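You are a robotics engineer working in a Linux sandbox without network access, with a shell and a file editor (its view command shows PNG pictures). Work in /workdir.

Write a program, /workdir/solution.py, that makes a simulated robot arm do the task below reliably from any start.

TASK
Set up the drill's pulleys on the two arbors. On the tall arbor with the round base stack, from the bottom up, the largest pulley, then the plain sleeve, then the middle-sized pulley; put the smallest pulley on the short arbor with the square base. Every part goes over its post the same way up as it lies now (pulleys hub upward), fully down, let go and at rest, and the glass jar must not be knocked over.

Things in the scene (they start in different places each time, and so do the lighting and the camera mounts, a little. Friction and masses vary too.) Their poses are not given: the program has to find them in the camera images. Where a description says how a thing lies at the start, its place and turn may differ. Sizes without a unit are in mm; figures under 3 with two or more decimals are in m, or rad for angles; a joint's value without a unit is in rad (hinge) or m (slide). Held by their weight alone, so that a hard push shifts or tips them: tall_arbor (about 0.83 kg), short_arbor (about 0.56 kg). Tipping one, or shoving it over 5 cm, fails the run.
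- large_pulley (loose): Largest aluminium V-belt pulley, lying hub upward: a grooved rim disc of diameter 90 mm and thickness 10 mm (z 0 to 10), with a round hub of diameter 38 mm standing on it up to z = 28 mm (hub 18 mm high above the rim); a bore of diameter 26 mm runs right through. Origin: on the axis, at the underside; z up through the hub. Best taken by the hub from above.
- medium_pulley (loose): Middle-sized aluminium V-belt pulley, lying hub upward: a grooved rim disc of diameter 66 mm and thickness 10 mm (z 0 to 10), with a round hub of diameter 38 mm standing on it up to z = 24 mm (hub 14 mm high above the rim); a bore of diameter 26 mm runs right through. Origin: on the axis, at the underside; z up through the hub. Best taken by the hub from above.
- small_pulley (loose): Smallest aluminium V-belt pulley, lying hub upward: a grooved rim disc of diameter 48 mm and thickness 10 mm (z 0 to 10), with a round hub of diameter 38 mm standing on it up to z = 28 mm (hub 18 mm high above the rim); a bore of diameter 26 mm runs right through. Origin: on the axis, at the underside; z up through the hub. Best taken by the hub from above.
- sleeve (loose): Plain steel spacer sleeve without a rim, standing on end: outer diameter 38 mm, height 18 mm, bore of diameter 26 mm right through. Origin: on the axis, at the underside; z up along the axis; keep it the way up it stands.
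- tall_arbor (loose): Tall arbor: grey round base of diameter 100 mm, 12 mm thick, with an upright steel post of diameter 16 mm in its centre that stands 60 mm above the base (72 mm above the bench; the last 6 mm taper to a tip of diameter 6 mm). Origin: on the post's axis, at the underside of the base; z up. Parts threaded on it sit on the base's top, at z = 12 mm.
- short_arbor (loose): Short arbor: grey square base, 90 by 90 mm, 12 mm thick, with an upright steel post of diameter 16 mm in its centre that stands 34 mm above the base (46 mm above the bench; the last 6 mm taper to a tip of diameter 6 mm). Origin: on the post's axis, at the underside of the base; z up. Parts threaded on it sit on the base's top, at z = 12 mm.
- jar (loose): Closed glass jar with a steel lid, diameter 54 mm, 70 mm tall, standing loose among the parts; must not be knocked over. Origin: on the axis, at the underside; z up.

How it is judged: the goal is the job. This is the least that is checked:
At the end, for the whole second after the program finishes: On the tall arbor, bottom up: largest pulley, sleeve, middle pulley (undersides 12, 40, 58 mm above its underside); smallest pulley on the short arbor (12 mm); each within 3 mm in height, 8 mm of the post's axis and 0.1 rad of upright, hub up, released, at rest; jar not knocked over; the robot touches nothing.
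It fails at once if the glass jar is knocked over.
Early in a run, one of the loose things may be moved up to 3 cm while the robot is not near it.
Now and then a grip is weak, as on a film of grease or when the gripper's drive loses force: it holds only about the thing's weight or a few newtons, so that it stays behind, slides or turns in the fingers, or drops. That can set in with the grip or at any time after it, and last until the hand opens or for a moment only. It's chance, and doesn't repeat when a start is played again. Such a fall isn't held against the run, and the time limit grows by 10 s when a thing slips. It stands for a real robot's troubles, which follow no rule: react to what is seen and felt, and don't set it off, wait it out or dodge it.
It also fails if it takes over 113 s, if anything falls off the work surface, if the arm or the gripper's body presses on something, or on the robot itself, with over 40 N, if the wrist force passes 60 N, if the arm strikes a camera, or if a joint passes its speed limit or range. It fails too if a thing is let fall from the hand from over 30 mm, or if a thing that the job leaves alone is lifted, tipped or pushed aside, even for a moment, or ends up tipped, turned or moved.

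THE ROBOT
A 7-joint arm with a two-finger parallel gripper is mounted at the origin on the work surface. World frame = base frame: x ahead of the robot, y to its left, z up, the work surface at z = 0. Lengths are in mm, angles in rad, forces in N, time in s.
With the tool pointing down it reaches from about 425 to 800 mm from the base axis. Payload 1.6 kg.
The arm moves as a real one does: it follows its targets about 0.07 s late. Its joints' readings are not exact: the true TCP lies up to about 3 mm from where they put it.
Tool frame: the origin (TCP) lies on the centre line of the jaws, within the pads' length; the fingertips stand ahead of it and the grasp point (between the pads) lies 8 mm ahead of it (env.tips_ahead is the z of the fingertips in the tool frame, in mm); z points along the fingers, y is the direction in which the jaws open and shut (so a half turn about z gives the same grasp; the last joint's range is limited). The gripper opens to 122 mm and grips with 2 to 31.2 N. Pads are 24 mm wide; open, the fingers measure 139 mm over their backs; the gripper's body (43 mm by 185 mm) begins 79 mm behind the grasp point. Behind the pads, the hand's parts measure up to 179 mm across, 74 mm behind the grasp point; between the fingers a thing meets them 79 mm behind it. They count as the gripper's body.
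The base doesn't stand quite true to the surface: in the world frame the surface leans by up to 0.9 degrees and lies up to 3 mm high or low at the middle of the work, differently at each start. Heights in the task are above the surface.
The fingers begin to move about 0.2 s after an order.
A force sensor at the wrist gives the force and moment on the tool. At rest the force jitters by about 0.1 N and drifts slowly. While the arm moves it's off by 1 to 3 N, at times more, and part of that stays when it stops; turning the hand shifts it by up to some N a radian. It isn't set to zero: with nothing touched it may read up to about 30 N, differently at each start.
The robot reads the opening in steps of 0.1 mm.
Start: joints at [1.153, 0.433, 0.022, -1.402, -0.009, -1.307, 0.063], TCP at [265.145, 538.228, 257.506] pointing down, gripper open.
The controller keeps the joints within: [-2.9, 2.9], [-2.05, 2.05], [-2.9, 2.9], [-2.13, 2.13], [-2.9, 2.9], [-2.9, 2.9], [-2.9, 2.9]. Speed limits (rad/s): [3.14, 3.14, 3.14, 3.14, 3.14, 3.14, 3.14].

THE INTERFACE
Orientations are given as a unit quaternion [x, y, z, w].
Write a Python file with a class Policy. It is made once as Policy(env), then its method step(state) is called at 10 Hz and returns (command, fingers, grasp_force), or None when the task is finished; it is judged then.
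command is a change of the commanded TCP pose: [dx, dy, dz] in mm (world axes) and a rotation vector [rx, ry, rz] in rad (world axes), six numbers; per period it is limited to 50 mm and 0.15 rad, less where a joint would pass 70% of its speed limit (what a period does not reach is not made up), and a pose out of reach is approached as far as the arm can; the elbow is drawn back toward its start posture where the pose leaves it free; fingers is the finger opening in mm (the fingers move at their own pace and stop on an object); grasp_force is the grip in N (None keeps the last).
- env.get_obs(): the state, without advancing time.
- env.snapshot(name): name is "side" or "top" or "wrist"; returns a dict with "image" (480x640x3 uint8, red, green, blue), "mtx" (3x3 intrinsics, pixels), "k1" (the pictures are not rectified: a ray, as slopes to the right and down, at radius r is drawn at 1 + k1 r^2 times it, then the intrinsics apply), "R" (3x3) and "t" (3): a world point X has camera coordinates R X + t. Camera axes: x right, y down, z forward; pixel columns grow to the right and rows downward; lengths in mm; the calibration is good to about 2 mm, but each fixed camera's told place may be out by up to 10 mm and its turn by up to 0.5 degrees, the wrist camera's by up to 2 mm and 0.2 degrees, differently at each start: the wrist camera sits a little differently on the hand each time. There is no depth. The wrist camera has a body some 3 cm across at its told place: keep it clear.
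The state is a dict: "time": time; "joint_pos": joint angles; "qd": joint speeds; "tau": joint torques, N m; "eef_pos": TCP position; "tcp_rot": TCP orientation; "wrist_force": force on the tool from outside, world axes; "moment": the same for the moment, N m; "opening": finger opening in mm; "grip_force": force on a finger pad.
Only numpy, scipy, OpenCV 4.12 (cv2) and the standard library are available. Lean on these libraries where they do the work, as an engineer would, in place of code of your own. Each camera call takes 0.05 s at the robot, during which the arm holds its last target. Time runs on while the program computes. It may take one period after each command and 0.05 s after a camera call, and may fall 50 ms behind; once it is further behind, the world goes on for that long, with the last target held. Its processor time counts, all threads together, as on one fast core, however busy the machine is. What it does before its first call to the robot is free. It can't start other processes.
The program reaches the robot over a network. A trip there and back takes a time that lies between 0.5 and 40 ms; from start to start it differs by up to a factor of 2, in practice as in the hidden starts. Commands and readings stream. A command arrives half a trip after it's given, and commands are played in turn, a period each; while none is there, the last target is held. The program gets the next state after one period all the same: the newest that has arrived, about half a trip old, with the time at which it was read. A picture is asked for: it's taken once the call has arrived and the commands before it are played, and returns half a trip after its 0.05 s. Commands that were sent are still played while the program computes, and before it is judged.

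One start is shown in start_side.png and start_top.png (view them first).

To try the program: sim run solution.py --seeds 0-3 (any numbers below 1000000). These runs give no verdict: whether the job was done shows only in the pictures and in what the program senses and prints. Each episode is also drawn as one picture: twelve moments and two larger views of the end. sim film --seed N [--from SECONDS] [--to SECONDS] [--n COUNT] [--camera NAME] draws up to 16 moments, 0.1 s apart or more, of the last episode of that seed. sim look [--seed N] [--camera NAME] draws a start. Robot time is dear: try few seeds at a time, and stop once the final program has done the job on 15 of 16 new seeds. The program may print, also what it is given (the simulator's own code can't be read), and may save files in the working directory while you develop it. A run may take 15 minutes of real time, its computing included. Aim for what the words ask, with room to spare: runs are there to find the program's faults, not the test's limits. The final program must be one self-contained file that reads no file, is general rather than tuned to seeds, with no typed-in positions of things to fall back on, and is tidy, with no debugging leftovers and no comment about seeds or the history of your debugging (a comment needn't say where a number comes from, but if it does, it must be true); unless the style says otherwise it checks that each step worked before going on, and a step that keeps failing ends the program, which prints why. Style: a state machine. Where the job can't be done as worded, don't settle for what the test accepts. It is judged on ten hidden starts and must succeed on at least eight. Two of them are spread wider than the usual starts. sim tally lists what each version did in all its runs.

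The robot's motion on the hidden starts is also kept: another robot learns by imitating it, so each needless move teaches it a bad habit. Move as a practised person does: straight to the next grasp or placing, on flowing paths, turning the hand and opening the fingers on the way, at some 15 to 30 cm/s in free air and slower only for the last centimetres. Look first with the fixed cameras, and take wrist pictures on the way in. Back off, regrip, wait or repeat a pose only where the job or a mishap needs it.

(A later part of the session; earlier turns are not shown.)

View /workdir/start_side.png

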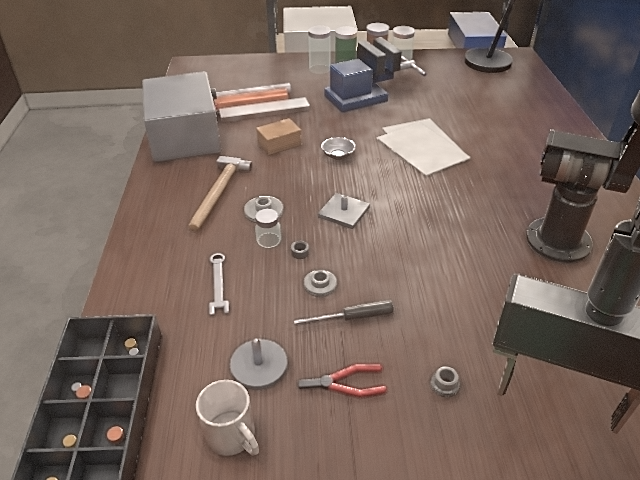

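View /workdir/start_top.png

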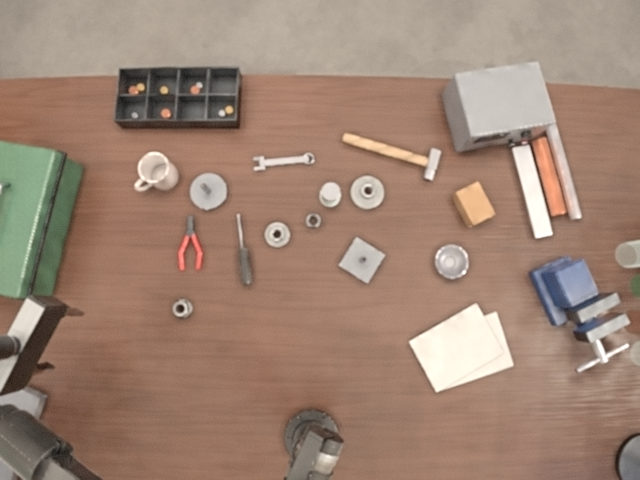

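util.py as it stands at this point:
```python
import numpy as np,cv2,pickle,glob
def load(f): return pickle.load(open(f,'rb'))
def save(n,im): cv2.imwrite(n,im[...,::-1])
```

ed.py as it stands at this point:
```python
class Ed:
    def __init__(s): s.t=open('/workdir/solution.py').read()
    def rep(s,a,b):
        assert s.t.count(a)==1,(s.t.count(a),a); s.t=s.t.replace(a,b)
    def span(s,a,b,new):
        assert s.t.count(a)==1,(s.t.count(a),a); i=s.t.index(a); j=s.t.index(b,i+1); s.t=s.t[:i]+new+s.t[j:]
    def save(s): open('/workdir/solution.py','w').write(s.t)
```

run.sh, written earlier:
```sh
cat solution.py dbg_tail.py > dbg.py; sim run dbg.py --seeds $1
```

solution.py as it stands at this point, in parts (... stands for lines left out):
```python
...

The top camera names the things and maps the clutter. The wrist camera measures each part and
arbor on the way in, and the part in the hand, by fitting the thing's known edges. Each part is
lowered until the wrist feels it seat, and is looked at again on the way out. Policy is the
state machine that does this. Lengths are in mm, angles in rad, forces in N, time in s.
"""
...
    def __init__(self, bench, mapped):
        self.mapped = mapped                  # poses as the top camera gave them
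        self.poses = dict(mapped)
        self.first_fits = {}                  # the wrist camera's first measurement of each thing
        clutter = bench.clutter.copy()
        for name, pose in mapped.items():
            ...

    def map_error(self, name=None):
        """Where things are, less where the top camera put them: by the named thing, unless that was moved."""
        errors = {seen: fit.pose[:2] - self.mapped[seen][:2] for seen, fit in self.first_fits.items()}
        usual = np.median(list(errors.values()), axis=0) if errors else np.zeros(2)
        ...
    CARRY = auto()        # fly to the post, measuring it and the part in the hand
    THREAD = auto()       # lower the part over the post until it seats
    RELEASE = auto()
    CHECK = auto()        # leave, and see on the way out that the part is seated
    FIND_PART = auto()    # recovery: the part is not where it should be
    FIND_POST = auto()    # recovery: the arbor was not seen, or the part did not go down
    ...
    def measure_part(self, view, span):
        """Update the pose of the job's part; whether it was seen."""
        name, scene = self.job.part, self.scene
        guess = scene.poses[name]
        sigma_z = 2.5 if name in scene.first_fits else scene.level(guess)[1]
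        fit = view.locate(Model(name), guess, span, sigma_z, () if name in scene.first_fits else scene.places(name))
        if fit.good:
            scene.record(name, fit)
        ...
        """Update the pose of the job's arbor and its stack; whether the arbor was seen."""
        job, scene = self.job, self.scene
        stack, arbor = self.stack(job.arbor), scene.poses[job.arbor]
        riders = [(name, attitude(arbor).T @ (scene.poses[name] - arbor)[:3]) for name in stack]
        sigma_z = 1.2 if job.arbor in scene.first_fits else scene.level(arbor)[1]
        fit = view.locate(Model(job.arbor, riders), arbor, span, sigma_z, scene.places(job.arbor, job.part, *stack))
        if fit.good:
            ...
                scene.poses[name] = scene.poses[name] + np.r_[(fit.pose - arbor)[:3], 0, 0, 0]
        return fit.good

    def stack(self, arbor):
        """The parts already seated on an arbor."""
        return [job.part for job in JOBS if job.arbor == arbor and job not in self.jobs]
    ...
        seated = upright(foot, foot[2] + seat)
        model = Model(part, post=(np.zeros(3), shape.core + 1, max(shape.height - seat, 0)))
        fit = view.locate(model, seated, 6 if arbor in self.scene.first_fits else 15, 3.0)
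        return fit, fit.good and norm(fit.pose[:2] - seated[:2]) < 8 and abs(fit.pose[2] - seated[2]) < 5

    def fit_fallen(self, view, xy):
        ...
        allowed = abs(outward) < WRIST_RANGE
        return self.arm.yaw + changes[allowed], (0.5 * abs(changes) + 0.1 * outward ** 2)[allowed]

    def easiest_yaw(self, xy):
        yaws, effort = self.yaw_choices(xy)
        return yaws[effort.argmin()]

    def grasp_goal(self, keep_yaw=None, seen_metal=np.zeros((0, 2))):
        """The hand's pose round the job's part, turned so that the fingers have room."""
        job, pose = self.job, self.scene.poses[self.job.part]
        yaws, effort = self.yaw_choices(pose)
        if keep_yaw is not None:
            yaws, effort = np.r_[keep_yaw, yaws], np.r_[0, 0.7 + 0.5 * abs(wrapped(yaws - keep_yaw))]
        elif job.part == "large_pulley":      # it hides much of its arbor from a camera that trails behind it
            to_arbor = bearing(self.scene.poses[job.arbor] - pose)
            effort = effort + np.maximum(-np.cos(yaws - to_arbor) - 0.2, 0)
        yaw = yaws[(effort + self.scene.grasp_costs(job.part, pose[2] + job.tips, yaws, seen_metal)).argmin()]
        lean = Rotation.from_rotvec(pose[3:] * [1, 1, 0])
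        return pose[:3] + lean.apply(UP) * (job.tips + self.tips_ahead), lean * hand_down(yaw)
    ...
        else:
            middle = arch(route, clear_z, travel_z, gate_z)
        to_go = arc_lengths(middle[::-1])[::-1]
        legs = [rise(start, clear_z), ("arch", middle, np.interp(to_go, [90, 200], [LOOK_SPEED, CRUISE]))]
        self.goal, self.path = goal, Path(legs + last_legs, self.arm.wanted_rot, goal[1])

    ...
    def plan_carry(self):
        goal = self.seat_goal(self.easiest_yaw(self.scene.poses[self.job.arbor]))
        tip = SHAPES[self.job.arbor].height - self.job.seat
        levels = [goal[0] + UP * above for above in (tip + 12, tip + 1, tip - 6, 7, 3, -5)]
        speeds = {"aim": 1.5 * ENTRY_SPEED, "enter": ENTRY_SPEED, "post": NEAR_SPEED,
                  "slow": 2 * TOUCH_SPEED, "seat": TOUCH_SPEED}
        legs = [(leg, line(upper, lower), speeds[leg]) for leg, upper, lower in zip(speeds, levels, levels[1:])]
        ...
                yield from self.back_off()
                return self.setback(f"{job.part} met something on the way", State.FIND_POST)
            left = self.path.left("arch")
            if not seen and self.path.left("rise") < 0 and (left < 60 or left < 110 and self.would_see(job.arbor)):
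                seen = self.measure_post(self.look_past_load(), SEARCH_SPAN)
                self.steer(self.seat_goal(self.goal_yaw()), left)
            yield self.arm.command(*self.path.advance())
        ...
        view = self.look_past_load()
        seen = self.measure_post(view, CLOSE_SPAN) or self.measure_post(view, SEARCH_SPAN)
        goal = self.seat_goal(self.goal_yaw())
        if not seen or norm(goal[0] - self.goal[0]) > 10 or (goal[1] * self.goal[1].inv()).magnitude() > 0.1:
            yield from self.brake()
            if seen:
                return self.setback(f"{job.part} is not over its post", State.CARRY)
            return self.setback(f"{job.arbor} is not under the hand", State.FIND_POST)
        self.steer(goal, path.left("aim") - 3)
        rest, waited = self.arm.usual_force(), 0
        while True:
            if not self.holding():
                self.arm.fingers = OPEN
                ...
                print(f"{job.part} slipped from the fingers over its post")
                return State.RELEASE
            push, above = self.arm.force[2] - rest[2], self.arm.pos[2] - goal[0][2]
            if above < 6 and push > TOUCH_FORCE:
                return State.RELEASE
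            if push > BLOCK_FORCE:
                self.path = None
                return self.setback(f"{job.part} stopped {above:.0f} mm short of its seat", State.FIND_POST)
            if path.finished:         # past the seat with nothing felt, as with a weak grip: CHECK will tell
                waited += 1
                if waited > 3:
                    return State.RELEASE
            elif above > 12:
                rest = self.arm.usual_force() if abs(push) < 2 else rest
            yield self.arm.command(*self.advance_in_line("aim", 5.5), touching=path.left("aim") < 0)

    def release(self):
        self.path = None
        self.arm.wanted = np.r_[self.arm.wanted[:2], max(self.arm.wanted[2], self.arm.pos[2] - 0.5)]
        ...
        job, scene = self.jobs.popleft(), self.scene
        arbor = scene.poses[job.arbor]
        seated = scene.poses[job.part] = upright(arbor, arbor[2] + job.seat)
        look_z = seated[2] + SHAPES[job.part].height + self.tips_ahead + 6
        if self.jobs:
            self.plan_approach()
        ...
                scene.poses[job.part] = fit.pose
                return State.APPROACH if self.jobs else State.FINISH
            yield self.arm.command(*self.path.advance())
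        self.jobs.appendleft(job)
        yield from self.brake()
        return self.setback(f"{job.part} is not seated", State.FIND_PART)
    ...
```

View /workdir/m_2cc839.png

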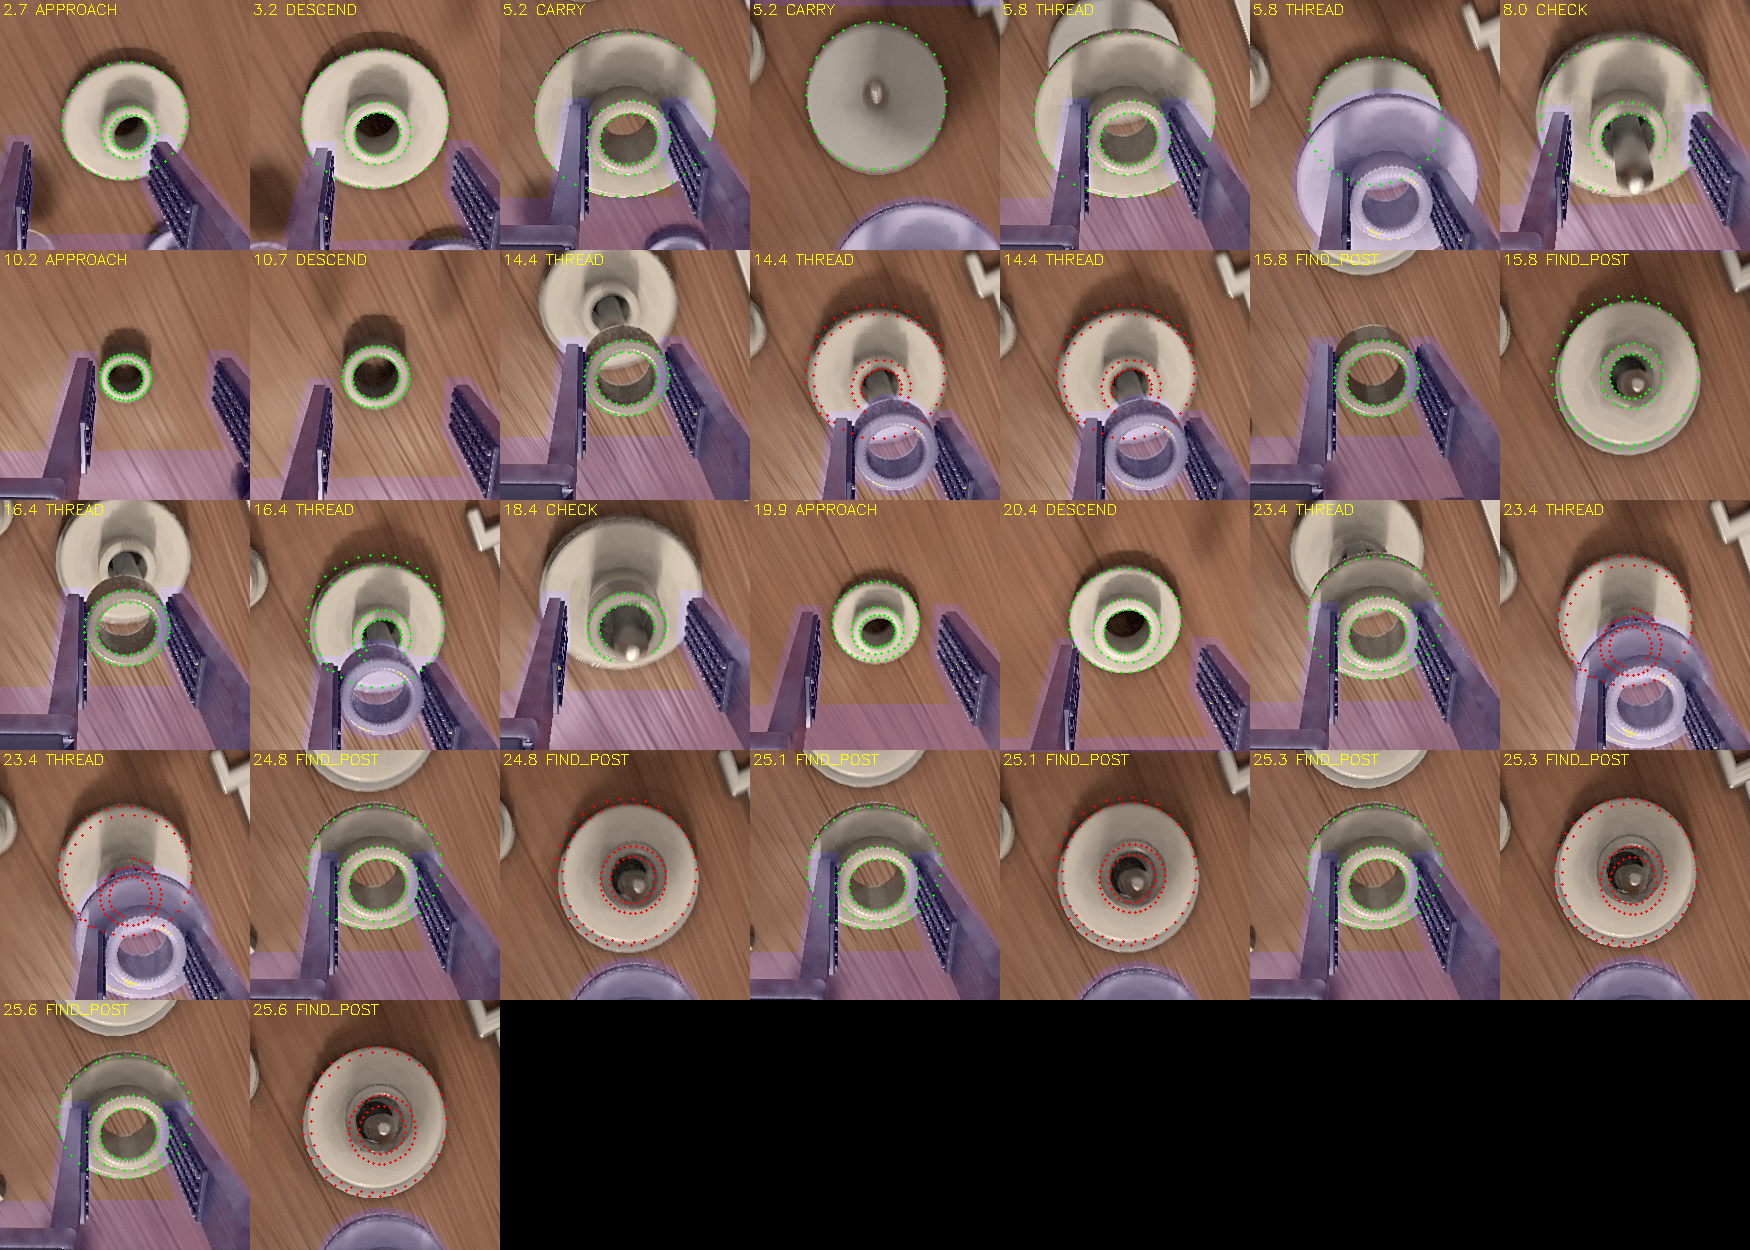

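```bash
cd /workdir; cat > z.py <<'E'
from util import *
from solution import *
np.set_printoptions(precision=1,suppress=True,linewidth=200)
d=load('data/r2cc839.pkl');o=[]
for f in d['fits']:
  n,sh,t,st,op=d['pics'][f['k']];r=Fit(*f['r'])
  if f['fn']=='locate' and round(t,1) in(5.2,5.8,8.0,15.8,16.4,24.8):
    v=WristView(sh,d['mount'],op);im=cv2.resize(sh['image'],None,fx=3,fy=3,interpolation=2);M=Model(f['name']);M.__dict__.update(f['model'])
    for q in v.outline(M,r.pose,16)[1]: cv2.circle(im,tuple(np.round(q*3+1).astype(int)),2,(0,255,0),-1)
    cv2.circle(im,tuple(np.round(v.project(np.r_[659,182.7,74])*3+1).astype(int)),4,(255,0,0),-1)
    u=np.clip((v.project(r.pose[:3]+[0,0,15])*3).astype(int),310,1100);o.append(im[u[1]-310:u[1]+310,u[0]-310:u[0]+310])
save('m.png',np.vstack([np.hstack(o[:3]),np.hstack(o[3:6])]))
L=d['log'];F0=np.median([l[0]['wrist_force'] for l in L],0)
for l in L:
  if 5.5<l[0]['time']<8.3: print('%.1f'%l[0]['time'],l[1],l[0]['eef_pos'],l[0]['wrist_force']-F0,l[0]['opening'])
E
python3 z.py
```

View /workdir/m.png

```text
5.6 CARRY [650.6 124.4 140.6] [ 0.5 -1.3 -1.4] 37.8
5.7 CARRY [652.9 150.3 136.5] [ 0.1  1.4 -4. ] 37.8
5.8 THREAD [655.5 174.9 132. ] [ 0.2  0.6 -2.7] 37.8
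6.0 THREAD [656.1 182.7 126.1] [-0.9 -1.3 -1. ] 37.8
6.1 THREAD [661.7 178.7 120.1] [ 1.9 -0.5 -5.4] 37.8
6.2 THREAD [661.6 178.6 119.9] [ 0.4 -1.5 -1.5] 37.8
6.3 THREAD [661.9 183.3 115.8] [ 0.1 -0.1 -2.2] 37.8
6.4 THREAD [661.1 186.6 108.5] [ 0.4  1.5 -3. ] 37.8
6.5 THREAD [658.6 184.5 101.2] [-1.1 -0.8 -0.3] 37.8
6.6 THREAD [660.5 182.3  89.9] [ 0.9 -0.9 -2.7] 37.8
6.7 THREAD [661.5 179.7  77.3] [ 0.1 -0.8 -2.5] 37.8
6.8 THREAD [659.8 180.5  65.4] [ 0.9  0.2 -3. ] 37.8
6.9 THREAD [658.4 182.3  56.1] [-0.2 -0.  -3.5] 37.8
7.0 THREAD [658.6 182.7  52.7] [-0.   0.3 -3. ] 37.8
7.1 THREAD [659.5 182.7  50.8] [ 0.  -0.1 -2.9] 37.8
7.2 THREAD [659.7 182.4  49. ] [-0.1 -0.1 -2.8] 37.8
7.3 THREAD [659.7 182.   47.6] [-0.   0.4 -0.5] 37.8
7.4 RELEASE [660.2 182.2  47.5] [-0.8  0.   3.3] 37.8
7.5 RELEASE [660.4 182.3  47.5] [-1.  -0.1  4.2] 37.8
7.6 RELEASE [660.1 182.4  46.8] [-0.  -0.2  0.4] 42.12
7.7 CHECK [659.4 183.2  47.1] [0.1 0.3 0.9] 53.865
7.8 CHECK [659.4 183.4  46.5] [ 0.7  0.7 -0.1] 55.754999999999995
7.9 CHECK [658.2 183.   50.7] [-0.5 -0.4  0.7] 56.025
8.0 APPROACH [661.8 184.   58.6] [ 0.9 -0.1  0. ] 56.025
8.2 APPROACH [661.6 183.5  75.1] [ 1.9  0.1 -1.1] 56.025
8.3 APPROACH [657.9 182.2  91.1] [ 0.2 -0.3 -0.4] 56.025
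```

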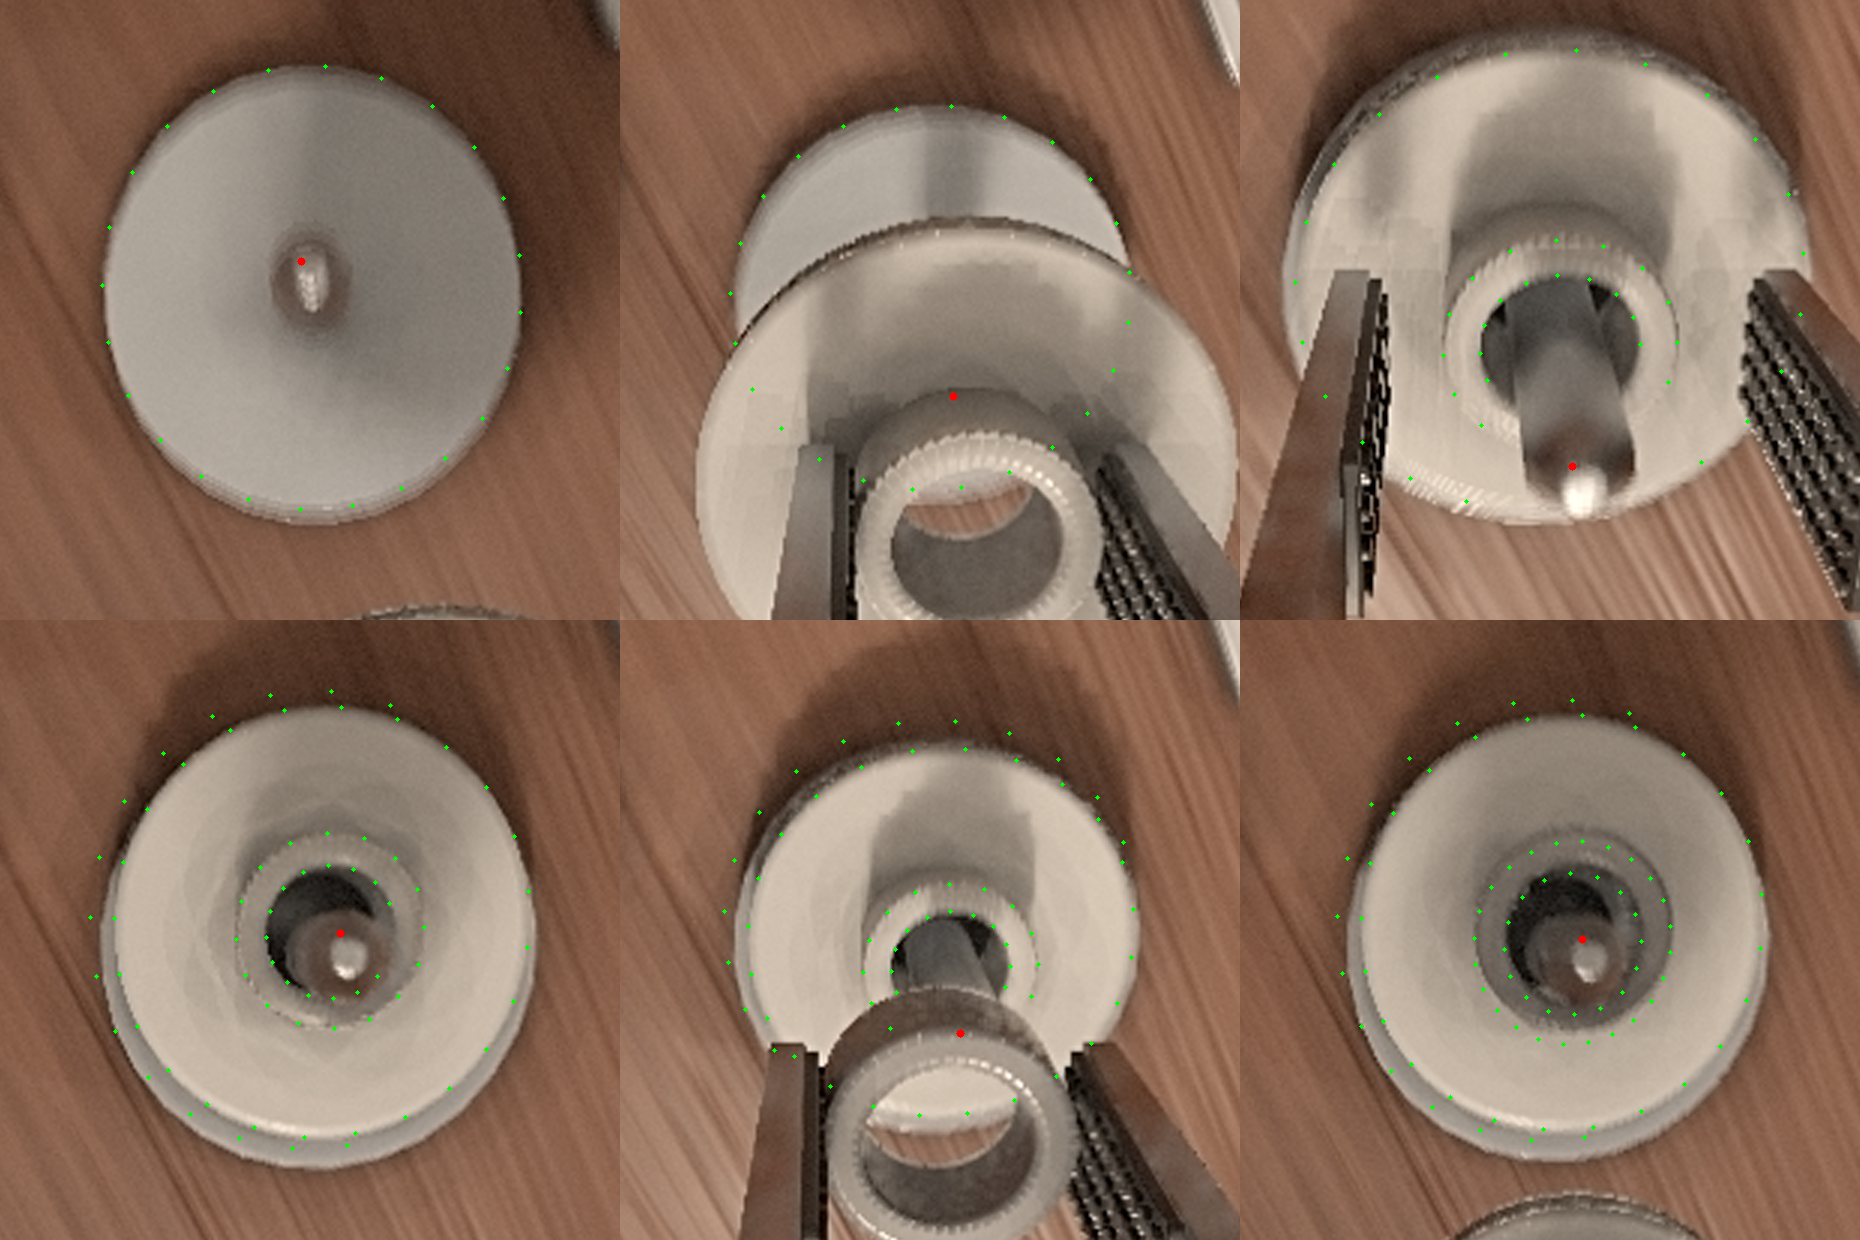

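```bash
cd /workdir; python3 - <<'E'
from ed import Ed
e=Ed()
e.t=e.t.replace('first_fits','measured')
e.rep('''self.measured = {}                  # the wrist camera's first measurement of each thing''','''self.measured = {}                    # the wrist camera's fit of each thing where it first lay''')
e.rep('''        self.measured.setdefault(name, fit)
        self.place_unmeasured()
''','''        if name not in self.measured or norm(fit.pose[:3] - self.measured[name].pose[:3]) < 8:
            self.measured[name] = fit
        self.place_unmeasured()

    def height_doubt(self, name):
        if name in self.measured:
            return np.hypot(self.measured[name].sigma[2], 1.2)
        return self.level(self.poses[name])[1]
''')
e.rep('''        guess = scene.poses[name]
        sigma_z = 2.5 if name in scene.measured else scene.level(guess)[1]
        fit = view.locate(Model(name), guess, span, sigma_z, () if name in scene.measured else scene.places(name))''','''        taken = () if name in scene.measured else scene.places(name)
        fit = view.locate(Model(name), scene.poses[name], span, max(scene.height_doubt(name), 2.5), taken)''')
e.span('        sigma_z = 1.2 if job.arbor','    def stack(','''        taken = scene.places(job.arbor, job.part, *stack)
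        fit = view.locate(Model(job.arbor, riders), arbor, span, scene.height_doubt(job.arbor), taken)
        if fit.good:
            scene.record(job.arbor, fit)
            for name in stack:
                scene.poses[name] = scene.poses[name] + np.r_[(fit.pose - arbor)[:3], 0, 0, 0]
        parts_shifted = bool(stack) and fit.support > 0.35 and norm((fit.pose - arbor)[:2]) < 6
        return fit.good or parts_shifted        # loose parts on a post fit less well, but show that it is there

''')
e.rep('''        return fit, fit.good and norm(fit.pose[:2] - seated[:2]) < 8 and abs(fit.pose[2] - seated[2]) < 5''','''        off, doubt = fit.pose - seated, self.scene.height_doubt(arbor)
        return fit, fit.good and norm(off[:2]) < 8 and -10 < off[2] < 3 + 1.5 * doubt''')
e.span('    def easiest_yaw','    def grasp_goal','''    def blindness(self, yaws):
        """The cost of carrying the large pulley with the camera behind it, where the pulley hides its arbor."""
        if self.job.part != "large_pulley":
            return 0
        to_arbor = bearing(self.scene.poses[self.job.arbor] - self.scene.poses[self.job.part])
        return 2 * np.maximum(-np.cos(yaws - to_arbor), 0)

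    def easiest_yaw(self, xy):
        yaws, effort = self.yaw_choices(xy)
        first_visit = self.hold and self.job.arbor not in self.scene.measured
        return yaws[(effort + (self.blindness(yaws) if first_visit else 0)).argmin()]

''')
e.span('        elif job.part == "large_pulley":','        yaw = yaws[(effort','''        else:
            effort = effort + self.blindness(yaws)
''')
e.rep('''        legs = [rise(start, clear_z), ("arch", middle, np.interp(to_go, [90, 200], [LOOK_SPEED, CRUISE]))]''','''        arrival = ENTRY_SPEED if carried else NEAR_SPEED      # a picture is taken there, and speed blurs it
        caps = np.interp(to_go, [4, 45, 90, 200], [arrival, LOOK_SPEED, LOOK_SPEED, CRUISE])
        legs = [rise(start, clear_z), ("arch", middle, caps)]''')
e.rep('(tip + 12, tip + 1, tip - 6, 7, 3, -5)','(tip + 15, tip + 1, tip - 6, 7, 3, -10)')
e.rep('"aim": 1.5 * ENTRY_SPEED','"aim": ENTRY_SPEED')
e.rep('''        job, seen = self.job, self.job.arbor in self.scene.measured
        while self.path.left("arch") > 14:''','''        job, looked = self.job, self.job.arbor in self.scene.measured
        while self.path.left("arch") > 2:''')
e.rep('''            if not seen and self.path.left("rise") < 0 and (left < 60 or left < 110 and self.would_see(job.arbor)):
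                seen = self.measure_post(self.look_past_load(), SEARCH_SPAN)''','''            if not looked and self.path.left("rise") < 0 and (left < 60 or left < 110 and self.would_see(job.arbor)):
                looked = True
                self.measure_post(self.look_past_load(), SEARCH_SPAN)''')
e.rep('''        if not seen or norm(goal[0] - self.goal[0]) > 10 or''','''        if not seen or norm(goal[0] - self.goal[0]) > 12 or''')
e.rep('if above < 6 and','if above < 8 and')
e.rep('''        rest, waited = self.arm.usual_force(), 0
        while True:''','''        rest = self.arm.usual_force()
        while not path.finished:''')
e.span('            if path.finished:         # past','    def release','''            if above > 12 and abs(push) < 2:
                rest = self.arm.usual_force()
            yield self.arm.command(*self.advance_in_line("aim", 5.5), touching=path.left("aim") < 0)
        print(f"{job.part} went past its seat with nothing felt")
        return State.RELEASE

''')
e.span('        look_z = seated[2] + SHAPES','        self.jobs.appendleft','''        clear_z = seated[2] + SHAPES[job.part].height + self.tips_ahead + 6
        if self.jobs:
            self.plan_approach()
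        else:
            self.plan_rise(clear_z + 45)
        for look_z in (self.arm.wanted[2], clear_z):        # as the hand starts up and, if in doubt, from above
            yield self.arm.command(*self.path.advance())
            while self.arm.wanted[2] < look_z and self.path.left("rise") > 0:
                yield self.arm.command(*self.path.advance())
            fit, is_seated = self.fit_on_post(self.look(), job.part, job.arbor)
            if is_seated:
                scene.poses[job.part] = fit.pose
                scene.poses[job.arbor] = arbor + np.r_[0, 0, (fit.pose[2] - seated[2]) / 2, 0, 0, 0]
                return State.APPROACH if self.jobs else State.FINISH
''')
e.rep('''riders = [(name, attitude(arbor).T @ (scene.poses[name] - arbor)[:3]) for name in stack]''','''riders = [(other.part, attitude(arbor).T @ np.r_[(scene.poses[other.part] - arbor)[:2], other.seat])
                  for other in JOBS if other.part in stack]''')
e.rep('see on the way out that the part is seated','see as the hand goes that the part is seated')
e.rep("and is looked at again on the way out.","and is looked at again as the hand leaves.")
e.save()
E
awk 'length>120' solution.py; bash run.sh 1002-1004 > o1; bash run.sh 1006 >> o1; grep -v drawn o1; python3 stats.py $(grep "log " o1 | awk '{print $2}') | grep -v "^('\(hand\|desc\)"; python3 ana.py 2cc839 | grep "sup "
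```

View /workdir/m.png

View /workdir/m1.png

```text
seed 1002: ran (31.28 s, 0.05 s of it while the program computed)
  peaks (forces smoothed over 0.04 s; joint_speed as a share of its limit): {'wrist_N': 15.89, 'joint_speed': 0.2}
  printed:
    all four parts are seated
    log 2cc839
seed 1003: ran (30.32 s)
  peaks (forces smoothed over 0.04 s; joint_speed as a share of its limit): {'wrist_N': 8.83, 'joint_speed': 0.33}
  printed:
    all four parts are seated
    log fb733d
seed 1004: ran (35.77 s, 0.05 s of it while the program computed)
  peaks (forces smoothed over 0.04 s; joint_speed as a share of its limit): {'wrist_N': 6.78, 'joint_speed': 0.42}
  printed:
    all four parts are seated
    log 9b62c7
3 run
seed 1006: ran (35.74 s, 0.05 s of it while the program computed)
  peaks (forces smoothed over 0.04 s; joint_speed as a share of its limit): {'wrist_N': 10.0, 'joint_speed': 0.38}
  printed:
    all four parts are seated
    log b22cee
1 run
('check dxy', 'large_pulley') 4 mean 1.15 sd 0.15 min 0.96 max 1.36
('check dxy', 'medium_pulley') 4 mean 0.80 sd 0.42 min 0.38 max 1.48
('check dxy', 'sleeve') 4 mean 1.05 sd 0.10 min 0.94 max 1.20
('check dxy', 'small_pulley') 4 mean 1.05 sd 0.53 min 0.49 max 1.91
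('check dz', 'large_pulley') 4 mean -1.14 sd 1.24 min -3.15 max 0.21
('check dz', 'medium_pulley') 4 mean -0.59 sd 0.97 min -2.12 max 0.56
('check dz', 'sleeve') 4 mean -1.22 sd 1.56 min -3.09 max 1.13
('check dz', 'small_pulley') 4 mean 0.18 sd 0.90 min -0.99 max 1.48
('grip F',) 16 mean 25.04 sd 0.03 min 25.01 max 25.14
('grip err xy',) 16 mean 0.86 sd 0.32 min 0.37 max 1.54
('grip err z',) 16 mean 0.21 sd 0.85 min -1.74 max 1.08
('lift sway',) 16 mean 3.16 sd 0.88 min 1.07 max 4.79
('support', 'APPROACH', 'locate', 'large_pulley') 4 mean 0.91 sd 0.13 min 0.68 max 1.00
('support', 'APPROACH', 'locate', 'medium_pulley') 4 mean 0.86 sd 0.13 min 0.64 max 0.98
('support', 'APPROACH', 'locate', 'sleeve') 4 mean 0.91 sd 0.07 min 0.79 max 0.98
('support', 'APPROACH', 'locate', 'small_pulley') 5 mean 0.79 sd 0.14 min 0.52 max 0.89
('support', 'CARRY', 'in_hand', 'large_pulley') 4 mean 0.84 sd 0.09 min 0.75 max 0.97
('support', 'CARRY', 'in_hand', 'small_pulley') 4 mean 0.81 sd 0.08 min 0.69 max 0.89
('support', 'CARRY', 'locate', 'short_arbor') 4 mean 0.94 sd 0.06 min 0.85 max 1.00
('support', 'CARRY', 'locate', 'tall_arbor') 4 mean 0.76 sd 0.27 min 0.35 max 1.00
('support', 'CHECK', 'locate', 'large_pulley') 4 mean 0.82 sd 0.08 min 0.68 max 0.89
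('support', 'CHECK', 'locate', 'medium_pulley') 4 mean 0.92 sd 0.07 min 0.80 max 0.98
('support', 'CHECK', 'locate', 'sleeve') 4 mean 0.82 sd 0.04 min 0.78 max 0.88
('support', 'CHECK', 'locate', 'small_pulley') 4 mean 0.77 sd 0.07 min 0.68 max 0.85
('support', 'DESCEND', 'locate', 'large_pulley') 4 mean 0.92 sd 0.03 min 0.88 max 0.95
('support', 'DESCEND', 'locate', 'medium_pulley') 4 mean 0.86 sd 0.08 min 0.72 max 0.92
('support', 'DESCEND', 'locate', 'sleeve') 4 mean 0.97 sd 0.02 min 0.96 max 1.00
('support', 'DESCEND', 'locate', 'small_pulley') 4 mean 0.87 sd 0.01 min 0.85 max 0.89
('support', 'THREAD', 'in_hand', 'large_pulley') 4 mean 0.85 sd 0.06 min 0.76 max 0.92
('support', 'THREAD', 'in_hand', 'medium_pulley') 4 mean 0.83 sd 0.06 min 0.75 max 0.89
('support', 'THREAD', 'in_hand', 'sleeve') 4 mean 0.88 sd 0.05 min 0.81 max 0.94
('support', 'THREAD', 'in_hand', 'small_pulley') 4 mean 0.81 sd 0.05 min 0.73 max 0.87
('support', 'THREAD', 'locate', 'short_arbor') 4 mean 0.98 sd 0.02 min 0.95 max 1.00
('support', 'THREAD', 'locate', 'tall_arbor') 12 mean 0.94 sd 0.06 min 0.83 max 1.00
('touch', 'large_pulley') 4 mean -1.91 sd 1.46 min -4.15 max -0.42
('touch', 'medium_pulley') 4 mean 0.04 sd 1.31 min -1.91 max 1.68
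('touch', 'sleeve') 4 mean -0.94 sd 0.67 min -1.81 max -0.16
('touch', 'small_pulley') 4 mean -0.33 sd 1.66 min -3.16 max 1.08
  2.7 APPROACH  locate   large_pulley  [608.1  -3.3   3.3] [ 0. -0.] [0.2 0.4 1.2] sup 0.68 seen 0.86 dt 0.020 d [-4.4 11.7  3.3]
  3.2 DESCEND   locate   large_pulley  [608.6  -3.3   2.8] [-0.  0.] [0.2 0.3 0.6] sup 0.95 seen 0.94 dt 0.008 d [ 0.4  0.1 -0.5]
  5.2 CARRY     in_hand  large_pulley  [634.6  81.1 113.3] [ 0.1 -0.5] [0.1 0.2 0.5] sup 0.97 seen 0.70 dt 0.008 [ 0.2  0.3 34.5] was [ 0.5  0.  34.2]
  5.2 CARRY     locate   tall_arbor    [660.  180.6   1.8] [ 0. -0.] [0.3 0.5 1.4] sup 0.67 seen 1.00 dt 0.016 d [-1.1  1.4 -0.7]
  6.1 THREAD    in_hand  large_pulley  [661.4 178.4  89.3] [-0.1  0. ] [0.1 0.2 0.5] sup 0.92 seen 0.70 dt 0.008 [ 0.   0.3 34.6] was [ 0.2  0.3 34.5]
  6.1 THREAD    locate   tall_arbor    [659.3 177.6   1.5] [-0. -0.] [0.4 0.4 1.7] sup 1.00 seen 0.38 dt 0.004 d [-0.7 -3.1 -0.2]
  7.9 CHECK     locate   large_pulley  [659.9 178.4  13.7] [-0.  0.] [0.2 0.3 0.7] sup 0.89 seen 0.82 dt 0.004 d [0.6 0.9 0.2]
 10.2 APPROACH  locate   sleeve        [ 382.7 -192.2    3.5] [-0.  0.] [0.5 1.1 2.1] sup 0.79 seen 0.90 dt 0.020 d [ 0.1 -0.6  1.1]
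 10.8 DESCEND   locate   sleeve        [ 383.4 -190.9    2.5] [-0.  0.] [0.2 0.5 1.1] sup 1.00 seen 1.00 dt 0.008 d [ 0.7  1.3 -1. ]
 14.8 THREAD    in_hand  sleeve        [660.5 177.3  94.2] [ 0.  -0.1] [0.3 0.6 1. ] sup 0.94 seen 0.68 dt 0.004 [ 0.1  0.4 23.7] was [ 0.3  0.  24.9]
 14.8 THREAD    locate   tall_arbor    [660.  177.8   1.8] [-0.  0.] [0.2 0.3 1. ] sup 0.90 seen 0.77 dt 0.008 d [0.7 0.3 0.2]
 16.5 CHECK     locate   sleeve        [660.4 176.9  38.8] [-0. -0.] [0.2 0.7 1.4] sup 0.88 seen 0.88 dt 0.004 d [ 0.4 -1.  -3.1]
 18.2 APPROACH  locate   medium_pulley [ 602.5 -139.2    3.4] [-0. -0.] [0.3 0.7 1.3] sup 0.64 seen 1.00 dt 0.018 d [-0.9 -0.8  0.9]
 18.8 DESCEND   locate   medium_pulley [ 602.6 -137.5    1.8] [-0. -0.] [0.2 0.3 0.9] sup 0.72 seen 0.98 dt 0.004 d [ 0.2  1.7 -1.6]
 21.9 THREAD    in_hand  medium_pulley [659.3 174.9  94.6] [-0.  0.] [0.2 0.5 0.8] sup 0.79 seen 0.64 dt 0.020 [ 0.4  0.2 31.3] was [ 1.2  0.  33.6]
 21.9 THREAD    locate   tall_arbor    [659.4 178.    0.1] [-0.  0.] [0.3 0.3 1.2] sup 0.83 seen 0.38 dt 0.012 d [-0.6  0.1 -0.2]
 23.3 CHECK     locate   medium_pulley [659.7 177.5  58.7] [-0.  0.] [0.2 0.4 0.7] sup 0.92 seen 0.84 dt 0.012 d [ 0.3 -0.5  0.6]
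 23.9 APPROACH  locate   small_pulley  [578.7 260.2   0.4] [-0. -0.] [0.6 0.3 1.8] sup 0.52 seen 1.00 dt 0.020 d [-1.8  1.  -0.4]
 24.1 APPROACH  locate   small_pulley  [581.1 257.3   1.8] [0. 0.] [0.4 0.4 1.5] sup 0.83 seen 1.00 dt 0.024 d [ 0.5 -1.8  1. ]
 24.7 DESCEND   locate   small_pulley  [581.7 257.7  -0.3] [ 0. -0.] [0.2 0.5 1. ] sup 0.87 seen 1.00 dt 0.004 d [ 0.6  0.4 -2.1]
 27.0 CARRY     in_hand  small_pulley  [481.6 136.6  86.2] [ 0.1 -0.2] [0.2 0.6 1.1] sup 0.69 seen 0.67 dt 0.016 [ 1.7  0.2 32.6] was [ 0.9  0.  34.9]
 27.0 CARRY     locate   short_arbor   [438.5  84.    1.1] [-0. -0.] [1.  1.  1.9] sup 0.85 seen 0.33 dt 0.020 d [-2.4 -2.6  0.1]
 27.7 THREAD    in_hand  small_pulley  [439.3  83.4  65.3] [ 0.1 -0.3] [0.2 0.5 0.9] sup 0.83 seen 0.68 dt 0.008 [ 1.3  0.3 33.9] was [ 1.7  0.2 32.6]
 27.7 THREAD    locate   short_arbor   [440.6  84.9   0.9] [-0. -0.] [0.2 0.4 1. ] sup 0.95 seen 0.65 dt 0.008 d [ 2.1  0.9 -0.2]
 29.2 CHECK     locate   small_pulley  [440.   83.1  12.7] [0. 0.] [0.2 0.6 1.2] sup 0.68 seen 0.99 dt 0.008 d [-0.6 -1.8 -0.2]
```

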